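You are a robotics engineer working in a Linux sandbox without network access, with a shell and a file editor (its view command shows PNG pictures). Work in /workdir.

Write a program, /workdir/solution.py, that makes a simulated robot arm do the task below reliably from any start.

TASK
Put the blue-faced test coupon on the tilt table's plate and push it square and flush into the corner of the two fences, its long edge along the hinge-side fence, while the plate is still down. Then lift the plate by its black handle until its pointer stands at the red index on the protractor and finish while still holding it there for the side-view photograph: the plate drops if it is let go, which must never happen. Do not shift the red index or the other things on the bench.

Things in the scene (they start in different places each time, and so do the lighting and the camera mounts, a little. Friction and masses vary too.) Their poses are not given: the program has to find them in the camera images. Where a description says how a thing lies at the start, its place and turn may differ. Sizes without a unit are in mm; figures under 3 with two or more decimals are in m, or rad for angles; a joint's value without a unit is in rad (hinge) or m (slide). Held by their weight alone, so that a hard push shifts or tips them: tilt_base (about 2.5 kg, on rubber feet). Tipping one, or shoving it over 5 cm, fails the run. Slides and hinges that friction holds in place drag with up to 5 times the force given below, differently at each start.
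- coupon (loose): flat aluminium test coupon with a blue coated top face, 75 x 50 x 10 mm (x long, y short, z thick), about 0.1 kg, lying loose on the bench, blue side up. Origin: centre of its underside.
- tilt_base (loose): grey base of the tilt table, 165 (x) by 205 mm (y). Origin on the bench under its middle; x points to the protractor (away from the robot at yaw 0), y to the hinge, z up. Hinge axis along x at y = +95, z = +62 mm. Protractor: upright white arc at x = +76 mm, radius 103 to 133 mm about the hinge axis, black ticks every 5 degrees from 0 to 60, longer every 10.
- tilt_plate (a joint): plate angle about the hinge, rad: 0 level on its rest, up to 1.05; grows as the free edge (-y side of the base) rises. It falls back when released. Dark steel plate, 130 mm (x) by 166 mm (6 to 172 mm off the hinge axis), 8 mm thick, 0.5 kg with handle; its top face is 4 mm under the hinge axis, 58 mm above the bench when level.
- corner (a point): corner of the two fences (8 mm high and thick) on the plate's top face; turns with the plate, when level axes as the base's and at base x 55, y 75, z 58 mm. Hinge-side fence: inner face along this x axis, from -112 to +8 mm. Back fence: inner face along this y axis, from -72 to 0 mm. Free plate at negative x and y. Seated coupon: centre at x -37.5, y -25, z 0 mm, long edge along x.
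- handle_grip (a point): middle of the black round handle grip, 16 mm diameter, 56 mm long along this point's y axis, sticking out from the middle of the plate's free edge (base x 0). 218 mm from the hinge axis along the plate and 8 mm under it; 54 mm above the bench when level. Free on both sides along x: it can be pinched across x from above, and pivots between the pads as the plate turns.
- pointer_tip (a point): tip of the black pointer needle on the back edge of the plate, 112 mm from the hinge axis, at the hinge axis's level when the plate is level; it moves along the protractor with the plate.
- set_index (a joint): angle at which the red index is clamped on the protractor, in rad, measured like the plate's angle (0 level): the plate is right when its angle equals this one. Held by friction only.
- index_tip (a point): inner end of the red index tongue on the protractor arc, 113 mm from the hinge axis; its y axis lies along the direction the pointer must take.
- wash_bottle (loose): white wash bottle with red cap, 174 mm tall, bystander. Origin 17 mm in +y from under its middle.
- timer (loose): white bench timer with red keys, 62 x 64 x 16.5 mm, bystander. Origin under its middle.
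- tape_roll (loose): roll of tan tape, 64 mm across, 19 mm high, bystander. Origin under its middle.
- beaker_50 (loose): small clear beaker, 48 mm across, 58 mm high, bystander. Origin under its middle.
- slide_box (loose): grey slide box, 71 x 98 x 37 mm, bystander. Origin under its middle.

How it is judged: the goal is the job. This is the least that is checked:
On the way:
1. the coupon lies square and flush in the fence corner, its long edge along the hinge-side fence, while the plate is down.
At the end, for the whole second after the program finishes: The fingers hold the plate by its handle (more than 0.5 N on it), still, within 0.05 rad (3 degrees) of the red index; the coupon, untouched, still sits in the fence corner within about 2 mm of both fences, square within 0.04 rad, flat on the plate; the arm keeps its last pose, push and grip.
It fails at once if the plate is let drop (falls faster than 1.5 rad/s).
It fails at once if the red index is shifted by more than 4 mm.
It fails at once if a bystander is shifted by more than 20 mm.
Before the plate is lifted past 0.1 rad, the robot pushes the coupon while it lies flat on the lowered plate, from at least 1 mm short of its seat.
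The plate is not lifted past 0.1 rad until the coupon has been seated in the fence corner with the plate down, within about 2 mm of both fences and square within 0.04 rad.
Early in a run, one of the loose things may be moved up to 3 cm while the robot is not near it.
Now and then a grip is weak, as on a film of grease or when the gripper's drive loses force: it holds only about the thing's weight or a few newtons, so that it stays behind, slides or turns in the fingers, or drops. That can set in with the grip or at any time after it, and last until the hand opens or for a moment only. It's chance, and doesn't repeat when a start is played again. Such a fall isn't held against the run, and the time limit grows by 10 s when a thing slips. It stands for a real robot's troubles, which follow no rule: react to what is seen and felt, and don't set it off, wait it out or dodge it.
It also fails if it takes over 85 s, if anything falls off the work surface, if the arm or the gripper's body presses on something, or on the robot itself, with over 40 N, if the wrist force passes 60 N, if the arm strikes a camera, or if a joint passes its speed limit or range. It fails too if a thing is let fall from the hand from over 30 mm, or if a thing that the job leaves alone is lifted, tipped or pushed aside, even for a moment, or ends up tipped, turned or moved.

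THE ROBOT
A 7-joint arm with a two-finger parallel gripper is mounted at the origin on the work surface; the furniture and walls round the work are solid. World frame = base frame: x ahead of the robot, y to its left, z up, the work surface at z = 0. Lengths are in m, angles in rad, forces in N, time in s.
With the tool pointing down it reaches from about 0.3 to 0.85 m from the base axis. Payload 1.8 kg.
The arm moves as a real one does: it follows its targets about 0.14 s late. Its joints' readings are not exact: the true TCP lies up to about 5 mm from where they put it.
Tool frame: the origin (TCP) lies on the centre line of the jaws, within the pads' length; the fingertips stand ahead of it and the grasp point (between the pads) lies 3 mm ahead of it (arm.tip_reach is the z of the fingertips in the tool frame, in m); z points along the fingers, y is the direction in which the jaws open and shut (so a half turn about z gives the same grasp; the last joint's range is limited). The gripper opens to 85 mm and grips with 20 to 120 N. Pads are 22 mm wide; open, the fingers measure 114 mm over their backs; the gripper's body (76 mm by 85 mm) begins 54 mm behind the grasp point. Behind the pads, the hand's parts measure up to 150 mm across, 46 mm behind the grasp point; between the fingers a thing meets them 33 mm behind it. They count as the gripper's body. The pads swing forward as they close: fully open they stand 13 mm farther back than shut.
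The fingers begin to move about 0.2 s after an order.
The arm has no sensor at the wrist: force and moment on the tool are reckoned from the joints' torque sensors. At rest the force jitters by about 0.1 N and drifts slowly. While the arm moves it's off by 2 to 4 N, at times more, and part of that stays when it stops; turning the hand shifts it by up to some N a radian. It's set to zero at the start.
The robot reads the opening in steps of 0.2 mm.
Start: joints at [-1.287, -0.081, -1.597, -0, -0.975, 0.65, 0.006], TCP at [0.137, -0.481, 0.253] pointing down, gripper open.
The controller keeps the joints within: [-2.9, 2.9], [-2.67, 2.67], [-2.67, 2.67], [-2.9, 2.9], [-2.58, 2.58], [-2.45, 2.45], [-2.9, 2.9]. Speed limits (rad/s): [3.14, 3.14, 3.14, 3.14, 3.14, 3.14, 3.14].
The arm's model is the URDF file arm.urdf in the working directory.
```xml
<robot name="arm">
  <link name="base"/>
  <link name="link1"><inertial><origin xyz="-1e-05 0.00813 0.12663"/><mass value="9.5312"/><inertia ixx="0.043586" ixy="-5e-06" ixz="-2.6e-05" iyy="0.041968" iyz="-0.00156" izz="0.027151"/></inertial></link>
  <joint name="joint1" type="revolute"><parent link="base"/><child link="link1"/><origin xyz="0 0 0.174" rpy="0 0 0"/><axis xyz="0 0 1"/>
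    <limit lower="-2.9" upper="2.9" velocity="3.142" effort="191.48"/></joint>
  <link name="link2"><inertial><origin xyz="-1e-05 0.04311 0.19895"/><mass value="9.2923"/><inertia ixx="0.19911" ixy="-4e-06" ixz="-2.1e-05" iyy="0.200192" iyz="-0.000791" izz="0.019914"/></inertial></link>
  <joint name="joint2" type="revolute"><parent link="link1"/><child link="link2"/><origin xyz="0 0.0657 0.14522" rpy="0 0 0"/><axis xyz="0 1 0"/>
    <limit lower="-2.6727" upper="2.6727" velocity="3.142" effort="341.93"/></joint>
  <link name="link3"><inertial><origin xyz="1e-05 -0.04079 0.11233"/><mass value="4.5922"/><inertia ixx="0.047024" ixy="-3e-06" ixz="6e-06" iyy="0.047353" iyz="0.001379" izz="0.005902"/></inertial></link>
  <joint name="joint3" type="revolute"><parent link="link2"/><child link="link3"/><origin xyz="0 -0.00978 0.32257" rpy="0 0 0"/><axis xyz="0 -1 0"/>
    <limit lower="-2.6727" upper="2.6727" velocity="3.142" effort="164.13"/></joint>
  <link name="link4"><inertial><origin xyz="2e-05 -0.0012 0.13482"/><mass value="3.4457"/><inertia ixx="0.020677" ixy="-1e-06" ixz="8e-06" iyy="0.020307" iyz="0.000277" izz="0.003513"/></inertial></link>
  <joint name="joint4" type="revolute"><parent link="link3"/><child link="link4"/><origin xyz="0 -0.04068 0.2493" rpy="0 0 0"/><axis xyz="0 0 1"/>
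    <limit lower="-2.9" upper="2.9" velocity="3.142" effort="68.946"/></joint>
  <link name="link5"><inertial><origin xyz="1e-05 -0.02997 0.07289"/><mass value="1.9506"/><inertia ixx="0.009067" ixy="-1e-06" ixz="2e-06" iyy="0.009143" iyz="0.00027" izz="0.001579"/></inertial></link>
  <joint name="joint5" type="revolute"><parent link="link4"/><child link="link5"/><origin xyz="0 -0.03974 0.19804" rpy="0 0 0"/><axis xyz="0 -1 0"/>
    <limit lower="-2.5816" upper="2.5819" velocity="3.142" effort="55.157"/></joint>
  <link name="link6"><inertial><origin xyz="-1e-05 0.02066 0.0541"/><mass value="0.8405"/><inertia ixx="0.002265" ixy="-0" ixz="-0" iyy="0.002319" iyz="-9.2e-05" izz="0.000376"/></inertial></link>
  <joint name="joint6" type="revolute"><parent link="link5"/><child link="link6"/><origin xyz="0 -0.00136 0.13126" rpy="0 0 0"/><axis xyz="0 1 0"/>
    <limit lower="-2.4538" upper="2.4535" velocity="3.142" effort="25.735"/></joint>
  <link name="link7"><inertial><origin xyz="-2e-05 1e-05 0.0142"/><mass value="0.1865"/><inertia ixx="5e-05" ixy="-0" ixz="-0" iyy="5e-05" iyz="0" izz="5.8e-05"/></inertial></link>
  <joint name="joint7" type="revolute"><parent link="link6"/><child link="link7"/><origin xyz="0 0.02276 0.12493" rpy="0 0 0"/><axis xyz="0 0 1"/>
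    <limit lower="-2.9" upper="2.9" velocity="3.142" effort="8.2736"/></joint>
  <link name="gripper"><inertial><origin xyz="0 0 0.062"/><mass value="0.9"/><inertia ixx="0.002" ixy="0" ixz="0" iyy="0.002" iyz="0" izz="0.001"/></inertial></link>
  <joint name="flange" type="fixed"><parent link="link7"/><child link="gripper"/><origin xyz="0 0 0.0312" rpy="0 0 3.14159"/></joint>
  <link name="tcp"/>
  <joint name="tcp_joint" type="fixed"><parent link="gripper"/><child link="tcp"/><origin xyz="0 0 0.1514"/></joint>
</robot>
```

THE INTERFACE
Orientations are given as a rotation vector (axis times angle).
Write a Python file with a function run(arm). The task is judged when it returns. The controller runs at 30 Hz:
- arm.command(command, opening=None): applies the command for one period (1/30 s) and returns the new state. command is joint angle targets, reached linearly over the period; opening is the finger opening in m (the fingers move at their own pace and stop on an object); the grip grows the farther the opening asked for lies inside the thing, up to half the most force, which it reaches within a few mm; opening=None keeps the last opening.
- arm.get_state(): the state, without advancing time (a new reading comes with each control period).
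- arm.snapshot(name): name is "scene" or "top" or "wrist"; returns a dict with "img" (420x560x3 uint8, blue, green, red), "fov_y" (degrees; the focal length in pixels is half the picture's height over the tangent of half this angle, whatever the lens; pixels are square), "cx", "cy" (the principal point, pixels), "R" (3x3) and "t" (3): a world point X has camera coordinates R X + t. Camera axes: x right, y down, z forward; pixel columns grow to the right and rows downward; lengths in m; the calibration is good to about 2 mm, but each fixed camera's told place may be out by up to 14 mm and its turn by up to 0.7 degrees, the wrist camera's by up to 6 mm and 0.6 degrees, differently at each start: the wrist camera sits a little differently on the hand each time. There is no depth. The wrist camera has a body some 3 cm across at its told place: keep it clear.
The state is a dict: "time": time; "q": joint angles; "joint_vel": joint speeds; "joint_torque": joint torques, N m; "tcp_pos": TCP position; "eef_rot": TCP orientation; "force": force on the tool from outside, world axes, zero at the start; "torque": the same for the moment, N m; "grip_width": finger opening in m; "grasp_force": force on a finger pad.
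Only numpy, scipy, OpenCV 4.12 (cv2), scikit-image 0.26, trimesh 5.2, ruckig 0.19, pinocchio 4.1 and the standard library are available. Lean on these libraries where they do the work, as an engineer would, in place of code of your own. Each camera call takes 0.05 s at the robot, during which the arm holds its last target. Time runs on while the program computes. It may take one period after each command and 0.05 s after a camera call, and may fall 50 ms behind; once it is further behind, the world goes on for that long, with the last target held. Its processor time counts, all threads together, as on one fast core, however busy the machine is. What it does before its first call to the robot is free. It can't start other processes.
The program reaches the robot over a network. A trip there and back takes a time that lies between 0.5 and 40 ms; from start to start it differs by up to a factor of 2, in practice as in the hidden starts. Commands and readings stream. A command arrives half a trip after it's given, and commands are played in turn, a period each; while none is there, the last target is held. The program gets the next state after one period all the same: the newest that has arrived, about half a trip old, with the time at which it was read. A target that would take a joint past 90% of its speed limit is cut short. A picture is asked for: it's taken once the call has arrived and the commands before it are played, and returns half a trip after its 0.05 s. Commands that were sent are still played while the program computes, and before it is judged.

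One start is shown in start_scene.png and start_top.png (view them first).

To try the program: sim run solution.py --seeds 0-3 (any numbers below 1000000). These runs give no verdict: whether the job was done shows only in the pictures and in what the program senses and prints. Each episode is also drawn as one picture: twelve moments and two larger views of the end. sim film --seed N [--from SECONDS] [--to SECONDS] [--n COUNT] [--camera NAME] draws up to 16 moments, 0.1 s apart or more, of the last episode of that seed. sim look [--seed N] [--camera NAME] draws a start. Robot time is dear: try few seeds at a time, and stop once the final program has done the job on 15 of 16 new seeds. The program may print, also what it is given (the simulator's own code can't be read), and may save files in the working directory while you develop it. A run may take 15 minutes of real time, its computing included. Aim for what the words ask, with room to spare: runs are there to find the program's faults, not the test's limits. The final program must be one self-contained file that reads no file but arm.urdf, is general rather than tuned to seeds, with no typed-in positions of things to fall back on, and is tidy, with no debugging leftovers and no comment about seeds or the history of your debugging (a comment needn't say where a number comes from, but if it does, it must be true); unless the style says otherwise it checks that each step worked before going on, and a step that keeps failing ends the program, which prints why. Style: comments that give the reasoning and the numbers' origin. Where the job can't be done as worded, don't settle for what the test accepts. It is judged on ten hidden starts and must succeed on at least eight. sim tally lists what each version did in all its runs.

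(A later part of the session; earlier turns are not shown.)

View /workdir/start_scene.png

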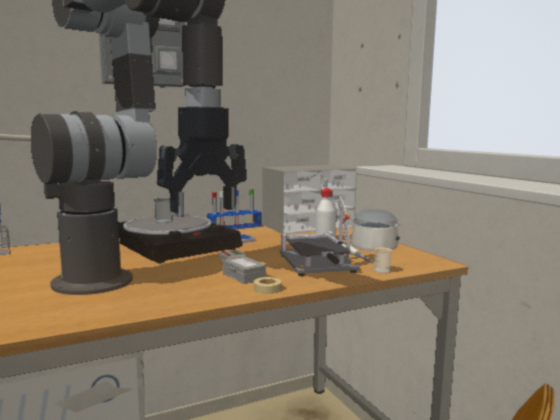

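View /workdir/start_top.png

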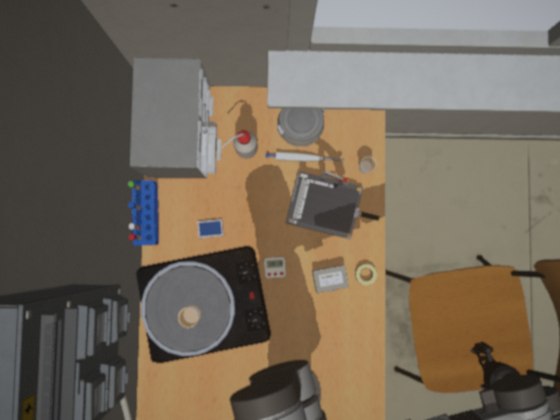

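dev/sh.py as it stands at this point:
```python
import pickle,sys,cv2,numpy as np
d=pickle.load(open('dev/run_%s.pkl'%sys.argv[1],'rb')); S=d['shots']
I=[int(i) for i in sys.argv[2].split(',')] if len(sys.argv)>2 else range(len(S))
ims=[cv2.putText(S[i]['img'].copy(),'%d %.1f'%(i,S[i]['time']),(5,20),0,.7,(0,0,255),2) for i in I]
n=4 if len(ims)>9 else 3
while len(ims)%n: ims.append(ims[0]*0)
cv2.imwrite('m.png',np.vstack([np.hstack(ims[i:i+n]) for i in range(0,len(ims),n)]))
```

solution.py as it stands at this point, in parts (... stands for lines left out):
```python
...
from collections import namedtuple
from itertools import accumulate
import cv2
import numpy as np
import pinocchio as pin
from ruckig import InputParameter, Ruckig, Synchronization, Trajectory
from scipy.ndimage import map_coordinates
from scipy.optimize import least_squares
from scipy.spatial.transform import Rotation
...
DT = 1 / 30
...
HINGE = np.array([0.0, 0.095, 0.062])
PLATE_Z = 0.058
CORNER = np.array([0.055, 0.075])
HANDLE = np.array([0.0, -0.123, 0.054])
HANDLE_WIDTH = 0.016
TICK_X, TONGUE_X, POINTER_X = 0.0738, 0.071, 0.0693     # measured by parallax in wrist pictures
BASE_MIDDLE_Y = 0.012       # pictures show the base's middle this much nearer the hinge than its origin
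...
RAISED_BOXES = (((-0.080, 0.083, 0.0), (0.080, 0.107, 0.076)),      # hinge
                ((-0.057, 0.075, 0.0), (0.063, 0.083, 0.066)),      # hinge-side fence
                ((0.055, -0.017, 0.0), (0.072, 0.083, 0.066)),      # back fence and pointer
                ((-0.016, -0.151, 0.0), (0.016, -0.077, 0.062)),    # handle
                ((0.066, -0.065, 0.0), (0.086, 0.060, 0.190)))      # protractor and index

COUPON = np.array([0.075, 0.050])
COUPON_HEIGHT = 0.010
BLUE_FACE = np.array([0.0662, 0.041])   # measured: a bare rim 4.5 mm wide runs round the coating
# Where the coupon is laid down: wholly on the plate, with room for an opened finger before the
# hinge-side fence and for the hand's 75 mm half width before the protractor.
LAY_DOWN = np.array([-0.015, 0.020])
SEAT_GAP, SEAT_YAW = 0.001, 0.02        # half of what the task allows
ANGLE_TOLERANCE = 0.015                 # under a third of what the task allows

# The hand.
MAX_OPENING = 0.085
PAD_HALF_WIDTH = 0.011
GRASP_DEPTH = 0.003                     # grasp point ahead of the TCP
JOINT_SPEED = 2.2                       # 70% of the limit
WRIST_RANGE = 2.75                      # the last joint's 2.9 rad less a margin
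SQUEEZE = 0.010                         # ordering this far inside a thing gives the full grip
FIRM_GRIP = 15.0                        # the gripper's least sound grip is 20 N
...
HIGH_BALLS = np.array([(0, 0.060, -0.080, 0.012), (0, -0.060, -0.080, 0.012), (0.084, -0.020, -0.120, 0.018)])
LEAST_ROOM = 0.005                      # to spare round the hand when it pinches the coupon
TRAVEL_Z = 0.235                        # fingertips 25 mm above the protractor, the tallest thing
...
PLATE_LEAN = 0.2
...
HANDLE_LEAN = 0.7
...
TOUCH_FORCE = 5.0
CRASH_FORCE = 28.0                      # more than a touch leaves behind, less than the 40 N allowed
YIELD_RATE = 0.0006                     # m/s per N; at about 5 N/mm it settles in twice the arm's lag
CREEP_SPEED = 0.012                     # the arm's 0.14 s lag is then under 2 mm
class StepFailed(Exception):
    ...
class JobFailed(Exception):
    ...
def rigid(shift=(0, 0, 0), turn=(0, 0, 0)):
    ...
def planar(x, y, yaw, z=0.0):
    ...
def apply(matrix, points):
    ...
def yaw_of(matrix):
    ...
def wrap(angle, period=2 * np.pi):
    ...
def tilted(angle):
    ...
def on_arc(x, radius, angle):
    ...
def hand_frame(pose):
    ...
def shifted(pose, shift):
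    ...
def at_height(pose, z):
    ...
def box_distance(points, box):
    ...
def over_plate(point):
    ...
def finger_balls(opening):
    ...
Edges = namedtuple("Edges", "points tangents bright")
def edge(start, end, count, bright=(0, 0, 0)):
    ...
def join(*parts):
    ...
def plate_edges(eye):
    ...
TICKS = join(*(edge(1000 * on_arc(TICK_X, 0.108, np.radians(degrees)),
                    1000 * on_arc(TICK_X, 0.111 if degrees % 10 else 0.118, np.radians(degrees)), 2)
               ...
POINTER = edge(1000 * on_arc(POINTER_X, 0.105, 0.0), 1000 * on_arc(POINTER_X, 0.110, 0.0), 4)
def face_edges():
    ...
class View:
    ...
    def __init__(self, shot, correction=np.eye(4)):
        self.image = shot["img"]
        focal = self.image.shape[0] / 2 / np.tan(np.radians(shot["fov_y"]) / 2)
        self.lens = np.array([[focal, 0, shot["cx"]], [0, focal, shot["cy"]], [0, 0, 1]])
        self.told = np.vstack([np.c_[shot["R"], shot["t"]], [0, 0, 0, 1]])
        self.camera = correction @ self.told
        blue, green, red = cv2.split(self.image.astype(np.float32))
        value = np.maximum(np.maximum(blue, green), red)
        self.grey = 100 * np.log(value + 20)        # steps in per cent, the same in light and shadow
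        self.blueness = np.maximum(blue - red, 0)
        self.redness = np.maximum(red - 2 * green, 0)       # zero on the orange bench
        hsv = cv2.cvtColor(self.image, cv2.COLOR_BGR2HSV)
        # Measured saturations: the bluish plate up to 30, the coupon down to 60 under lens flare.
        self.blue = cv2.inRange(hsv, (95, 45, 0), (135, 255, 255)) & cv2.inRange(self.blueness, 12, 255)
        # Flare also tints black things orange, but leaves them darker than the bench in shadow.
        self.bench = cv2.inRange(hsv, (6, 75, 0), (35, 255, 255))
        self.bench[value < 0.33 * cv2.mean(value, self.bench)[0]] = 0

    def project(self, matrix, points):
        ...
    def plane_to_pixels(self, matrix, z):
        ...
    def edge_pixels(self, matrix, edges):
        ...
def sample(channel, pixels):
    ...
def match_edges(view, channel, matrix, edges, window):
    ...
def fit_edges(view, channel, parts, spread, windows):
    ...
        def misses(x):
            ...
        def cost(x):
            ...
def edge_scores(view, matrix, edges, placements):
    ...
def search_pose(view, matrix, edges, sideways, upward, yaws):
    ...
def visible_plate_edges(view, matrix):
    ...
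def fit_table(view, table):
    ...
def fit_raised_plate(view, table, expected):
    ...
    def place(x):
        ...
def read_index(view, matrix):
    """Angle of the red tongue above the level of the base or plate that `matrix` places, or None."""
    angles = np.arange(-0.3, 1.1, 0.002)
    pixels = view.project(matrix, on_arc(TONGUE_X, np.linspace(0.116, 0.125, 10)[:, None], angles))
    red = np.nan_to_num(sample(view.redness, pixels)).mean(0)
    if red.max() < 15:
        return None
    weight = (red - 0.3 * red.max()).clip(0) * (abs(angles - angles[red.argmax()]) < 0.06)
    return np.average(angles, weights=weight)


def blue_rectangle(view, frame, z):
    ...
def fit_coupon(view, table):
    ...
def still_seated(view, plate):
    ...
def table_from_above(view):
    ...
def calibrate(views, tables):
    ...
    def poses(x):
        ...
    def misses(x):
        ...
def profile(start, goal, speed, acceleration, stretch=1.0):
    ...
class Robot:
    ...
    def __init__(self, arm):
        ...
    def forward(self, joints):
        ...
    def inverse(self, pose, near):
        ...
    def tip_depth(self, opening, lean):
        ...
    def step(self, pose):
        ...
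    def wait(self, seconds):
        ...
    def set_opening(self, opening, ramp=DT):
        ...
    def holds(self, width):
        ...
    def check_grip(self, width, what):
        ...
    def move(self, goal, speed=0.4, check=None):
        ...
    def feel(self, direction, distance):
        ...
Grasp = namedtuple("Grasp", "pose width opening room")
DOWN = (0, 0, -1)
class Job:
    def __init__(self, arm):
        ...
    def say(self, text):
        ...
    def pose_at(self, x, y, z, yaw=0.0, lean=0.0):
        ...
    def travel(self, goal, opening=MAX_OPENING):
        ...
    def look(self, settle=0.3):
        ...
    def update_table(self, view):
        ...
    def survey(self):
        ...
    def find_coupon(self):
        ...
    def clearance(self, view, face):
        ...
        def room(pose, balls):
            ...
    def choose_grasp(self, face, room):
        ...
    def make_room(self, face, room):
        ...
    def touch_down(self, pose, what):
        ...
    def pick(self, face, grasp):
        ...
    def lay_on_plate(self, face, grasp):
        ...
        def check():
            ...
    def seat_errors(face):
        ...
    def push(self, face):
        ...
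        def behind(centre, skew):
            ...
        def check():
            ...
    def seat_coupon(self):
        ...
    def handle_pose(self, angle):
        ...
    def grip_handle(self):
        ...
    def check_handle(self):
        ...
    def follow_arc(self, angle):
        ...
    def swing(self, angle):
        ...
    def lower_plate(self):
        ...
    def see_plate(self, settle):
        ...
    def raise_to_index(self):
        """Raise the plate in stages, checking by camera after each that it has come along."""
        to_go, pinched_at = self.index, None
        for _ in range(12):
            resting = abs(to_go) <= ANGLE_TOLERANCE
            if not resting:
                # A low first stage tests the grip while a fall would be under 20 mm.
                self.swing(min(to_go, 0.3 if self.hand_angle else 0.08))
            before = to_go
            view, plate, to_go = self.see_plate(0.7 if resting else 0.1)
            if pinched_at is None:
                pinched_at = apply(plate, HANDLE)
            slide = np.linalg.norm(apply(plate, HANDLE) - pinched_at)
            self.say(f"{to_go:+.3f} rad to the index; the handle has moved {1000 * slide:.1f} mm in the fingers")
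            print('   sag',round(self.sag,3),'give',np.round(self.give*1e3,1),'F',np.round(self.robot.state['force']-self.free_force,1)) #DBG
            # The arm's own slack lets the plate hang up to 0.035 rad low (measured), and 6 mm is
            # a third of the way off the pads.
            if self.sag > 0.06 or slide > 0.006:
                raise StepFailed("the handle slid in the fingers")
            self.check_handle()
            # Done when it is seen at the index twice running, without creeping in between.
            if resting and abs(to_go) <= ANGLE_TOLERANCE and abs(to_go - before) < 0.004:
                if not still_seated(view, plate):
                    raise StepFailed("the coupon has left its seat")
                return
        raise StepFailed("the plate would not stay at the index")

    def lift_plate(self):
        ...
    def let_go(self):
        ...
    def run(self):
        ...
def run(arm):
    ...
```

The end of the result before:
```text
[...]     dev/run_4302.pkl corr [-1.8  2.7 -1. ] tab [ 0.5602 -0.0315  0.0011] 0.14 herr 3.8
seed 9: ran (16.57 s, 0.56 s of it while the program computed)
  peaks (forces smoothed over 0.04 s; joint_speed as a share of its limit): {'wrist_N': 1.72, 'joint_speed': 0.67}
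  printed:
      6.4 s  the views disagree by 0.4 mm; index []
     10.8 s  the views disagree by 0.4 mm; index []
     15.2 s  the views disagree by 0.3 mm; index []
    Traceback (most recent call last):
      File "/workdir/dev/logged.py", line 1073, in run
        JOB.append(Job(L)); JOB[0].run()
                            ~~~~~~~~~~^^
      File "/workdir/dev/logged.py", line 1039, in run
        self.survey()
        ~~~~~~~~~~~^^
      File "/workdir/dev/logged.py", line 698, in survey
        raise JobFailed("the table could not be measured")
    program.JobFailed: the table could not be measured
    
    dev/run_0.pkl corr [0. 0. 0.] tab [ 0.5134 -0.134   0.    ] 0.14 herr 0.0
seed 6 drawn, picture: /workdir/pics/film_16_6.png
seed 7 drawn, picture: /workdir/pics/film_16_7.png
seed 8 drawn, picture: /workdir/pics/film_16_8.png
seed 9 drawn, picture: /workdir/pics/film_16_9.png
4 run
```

```bash
cd /workdir; python dev/sh.py 0 1,2,3; python - <<'E'
import sys; sys.path.insert(0,'.')
from solution import *
import pickle,glob
for f in sorted(glob.glob('dev/run_*.pkl')):
    d=pickle.load(open(f,'rb')); S=d['shots']; o=[]
    for c in S[1:4]+S[-1:]:
        v=View(c); T=fit_table(v,c['table'])
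        if T is None: continue
        px=v.project(v.camera@T,on_arc(TONGUE_X,np.linspace(.116,.125,10)[:,None],np.arange(0,1.1,.002)))
        im=np.stack([np.nan_to_num(sample(v.image[...,k].astype(float),px)).mean(0) for k in range(3)],-1); r=im[:,2]-np.maximum(im[:,0],im[:,1]); o.append((im[r.argmax()].round().astype(int).tolist(),int(np.median(r)),int(np.percentile(r,85))))
    print(f,o)
E
```

View /workdir/m.png

```text
dev/run_0.pkl [([44, 57, 111], 7, 9), ([42, 54, 111], 7, 8), ([46, 58, 127], 6, 7), ([45, 58, 128], 6, 8)]
dev/run_4086.pkl [([35, 43, 217], 4, 5), ([34, 43, 213], 4, 5), ([37, 45, 196], 3, 4)]
dev/run_4302.pkl [([30, 43, 210], 4, 5), ([27, 39, 195], 4, 4), ([31, 43, 206], 5, 5)]
dev/run_4918.pkl [([35, 43, 176], 0, 5), ([32, 38, 177], 0, 0), ([38, 45, 202], -1, 0)]
dev/run_4919.pkl [([35, 42, 175], 0, 5), ([33, 40, 177], 0, 0), ([40, 47, 205], -1, 0)]
dev/run_5933.pkl [([32, 41, 173], 0, 1), ([47, 65, 176], 7, 9), ([46, 65, 190], 7, 10), ([44, 60, 193], 6, 9)]
dev/run_5943.pkl [([33, 42, 173], 0, 1), ([46, 64, 176], 7, 9), ([46, 65, 192], 7, 10)]
dev/run_6394.pkl [([23, 27, 122], 0, 0), ([20, 25, 126], 0, 0), ([21, 28, 151], -1, 0)]
dev/run_6596.pkl [([40, 48, 184], 0, 0), ([34, 41, 182], 0, 0), ([36, 44, 197], 0, 0)]
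dev/run_6825.pkl [([31, 36, 158], 0, 2), ([27, 34, 156], 0, 0), ([28, 35, 183], 0, 0)]
dev/run_6826.pkl [([30, 36, 158], 0, 2), ([27, 33, 154], 0, 0), ([28, 35, 181], 0, 0)]
dev/run_6827.pkl [([35, 41, 163], 0, 1), ([27, 33, 156], 0, 0), ([27, 34, 182], 0, 0)]
dev/run_7163.pkl [([38, 44, 162], 2, 3), ([33, 41, 170], 3, 3), ([36, 46, 178], 4, 4)]
dev/run_7169.pkl [([38, 44, 162], 2, 3), ([33, 41, 168], 3, 3), ([36, 46, 179], 4, 4)]
```

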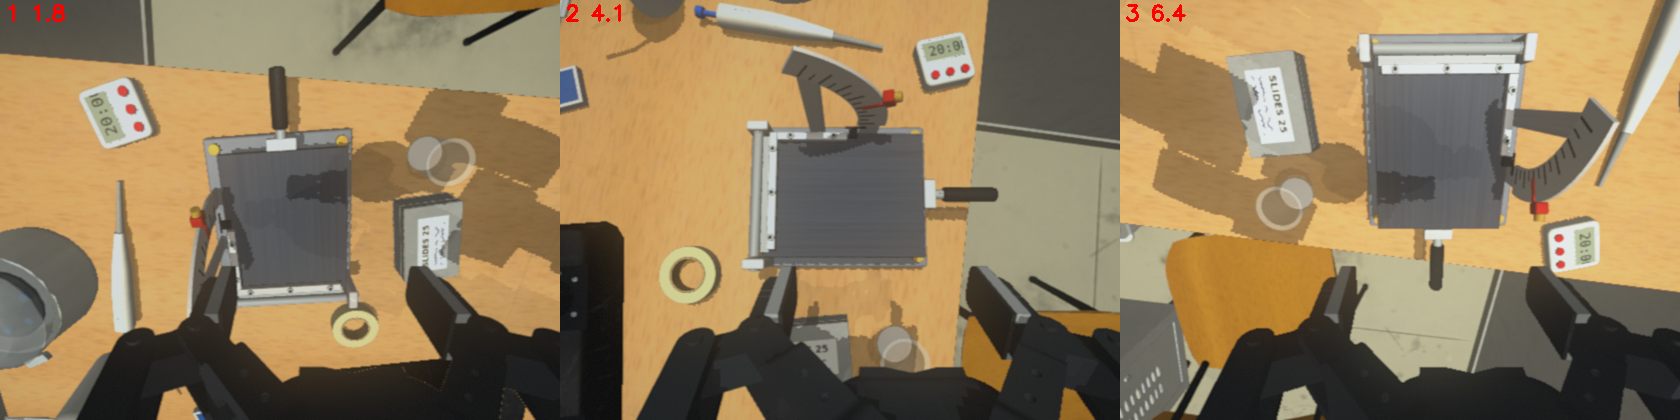

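```bash
cd /workdir; cat dev/ed.py - > dev/e.py <<'E'
rep("self.redness = np.maximum(red - 2 * green, 0)       # zero on the orange bench","self.redness = red + blue - 2 * green       # about zero on greys, haze and the orange bench")
rep('''.mean(0)
    if red.max() < 15:''','''.mean(0)
    red -= np.median(red)
    if red.max() < 15:      # measured: 35 in the dimmest light''')
rep("lets the plate hang up to 0.035 rad low (measured)","lets the plate hang about 0.02 rad low (measured)")
rep("self.sag > 0.06","self.sag > 0.05")
rep("SEAT_GAP, SEAT_YAW = 0.001, 0.02        # half of what the task allows","SEAT_GAP, SEAT_YAW = 0.0012, 0.02       # about half of what the task allows")
save()
E
python dev/e.py
cat > dev/fault.py <<'E'

_cmd=_Log.command
ST={'a':None,'b':None,'n':0}
def _faulty(s,q,o=None):
    j=JOB[0] if JOB else None
    if j and s.log:
        t=s.log[-1][2]['time']; st=s.log[-1][2]
        if MODE==1:
            if ST['a'] is None and j.table is not None and st['grasp_force']>30 and st['grip_width']>.04 and st['tcp_pos'][2]>.1 and apply(np.linalg.inv(j.table),st['tcp_pos'])[1]<YY: ST['a']=t; print('DROP',t)
            if ST['a'] and t<ST['a']+.15: o=.085
        if MODE==2 and ST['b'] is None and j.hand_angle>.25: ST['b']=t; print('WEAK',t)
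    st=_cmd(s,q,o)
    if ST['b'] and st['time']<ST['b']+.3: st=dict(st); st['grasp_force']=3.
    return st
_Log.command=_faulty
E
f(){ (cat solution.py dev/hook.py dev/fault.py; echo "MODE=$1; YY=$3") > dev/faulty.py; sim run dev/faulty.py --seeds $2; }; f 2 9 0; f 1 10 0.14
```

```text
seed 9: ran (35.33 s, 0.26 s of it while the program computed)
  peaks (forces smoothed over 0.04 s; joint_speed as a share of its limit): {'wrist_N': 2.03, 'joint_speed': 0.68}
  printed:
      5.8 s  index at 0.401 rad (views: [0.401 0.4   0.402]); views agree to 0.4 mm
      9.9 s  starting over: the coupon is not under the hand
     15.7 s  starting over: the coupon is not under the hand
     21.4 s  starting over: the coupon is not under the hand
     27.1 s  starting over: the coupon is not under the hand
     32.8 s  starting over: the coupon is not under the hand
    Traceback (most recent call last):
      File "/workdir/dev/faulty.py", line 1074, in run
        JOB.append(Job(L)); JOB[0].run()
                            ~~~~~~~~~~^^
      File "/workdir/dev/faulty.py", line 1050, in run
        raise JobFailed("too many steps failed")
    program.JobFailed: too many steps failed
    
    dev/run_4012.pkl corr [ 2.2  0.6 -2.2] tab [ 0.5114 -0.1354  0.0016] 0.141 herr 0.0
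seed 9 drawn, picture: /workdir/pics/film_17_9.png
1 run
seed 10: ran (42.14 s, 0.11 s of it while the program computed)
  peaks (forces smoothed over 0.04 s; joint_speed as a share of its limit): {'wrist_N': 8.74, 'joint_speed': 0.69}
  printed:
      5.3 s  index at 0.548 rad (views: [0.595 0.547 0.548]); views agree to 0.3 mm
    DROP 16.2417
     16.5 s  starting over: the coupon slipped from the fingers
     19.5 s  coupon's gaps [65.6 36.1] mm, 0.011 rad off square
     30.1 s  coupon's gaps [-0.3  0.5] mm, -0.000 rad off square
     36.9 s  +0.461 rad to the index; the handle has moved 0.0 mm in the fingers
       sag 0.0 give [-0.  -0.2] F [-3.2 -3.9 -2.1]
     38.6 s  +0.172 rad to the index; the handle has moved 0.3 mm in the fingers
       sag 0.0 give [-0.  -0.2] F [ 2.2  0.3 -5.1]
     40.0 s  +0.003 rad to the index; the handle has moved 0.4 mm in the fingers
       sag 0.0 give [0.  0.2] F [ 2.6  1.5 -5.7]
     40.8 s  +0.001 rad to the index; the handle has moved 0.3 mm in the fingers
       sag 0.0 give [0.  0.2] F [ 2.8  2.6 -6. ]
       coupon [ 0.1  1.1 -2.9] [24] 30
     40.8 s  holding the plate at the index
    dev/run_5484.pkl corr [-5.5  4.3  5.3] tab [ 0.5469 -0.0891  0.    ] -0.164 herr 1.8
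seed 10 drawn, picture: /workdir/pics/film_18_10.png
1 run
```

```bash
cd /workdir; python dev/sh.py 4012 0,4,5; cp m.png m1.png; python dev/sh.py 5484 1,5,6;  python -c "
import cv2,numpy as np
cv2.imwrite('m.png',np.vstack([cv2.imread('m1.png'),cv2.imread('m.png')]))"
```

View /workdir/m.png

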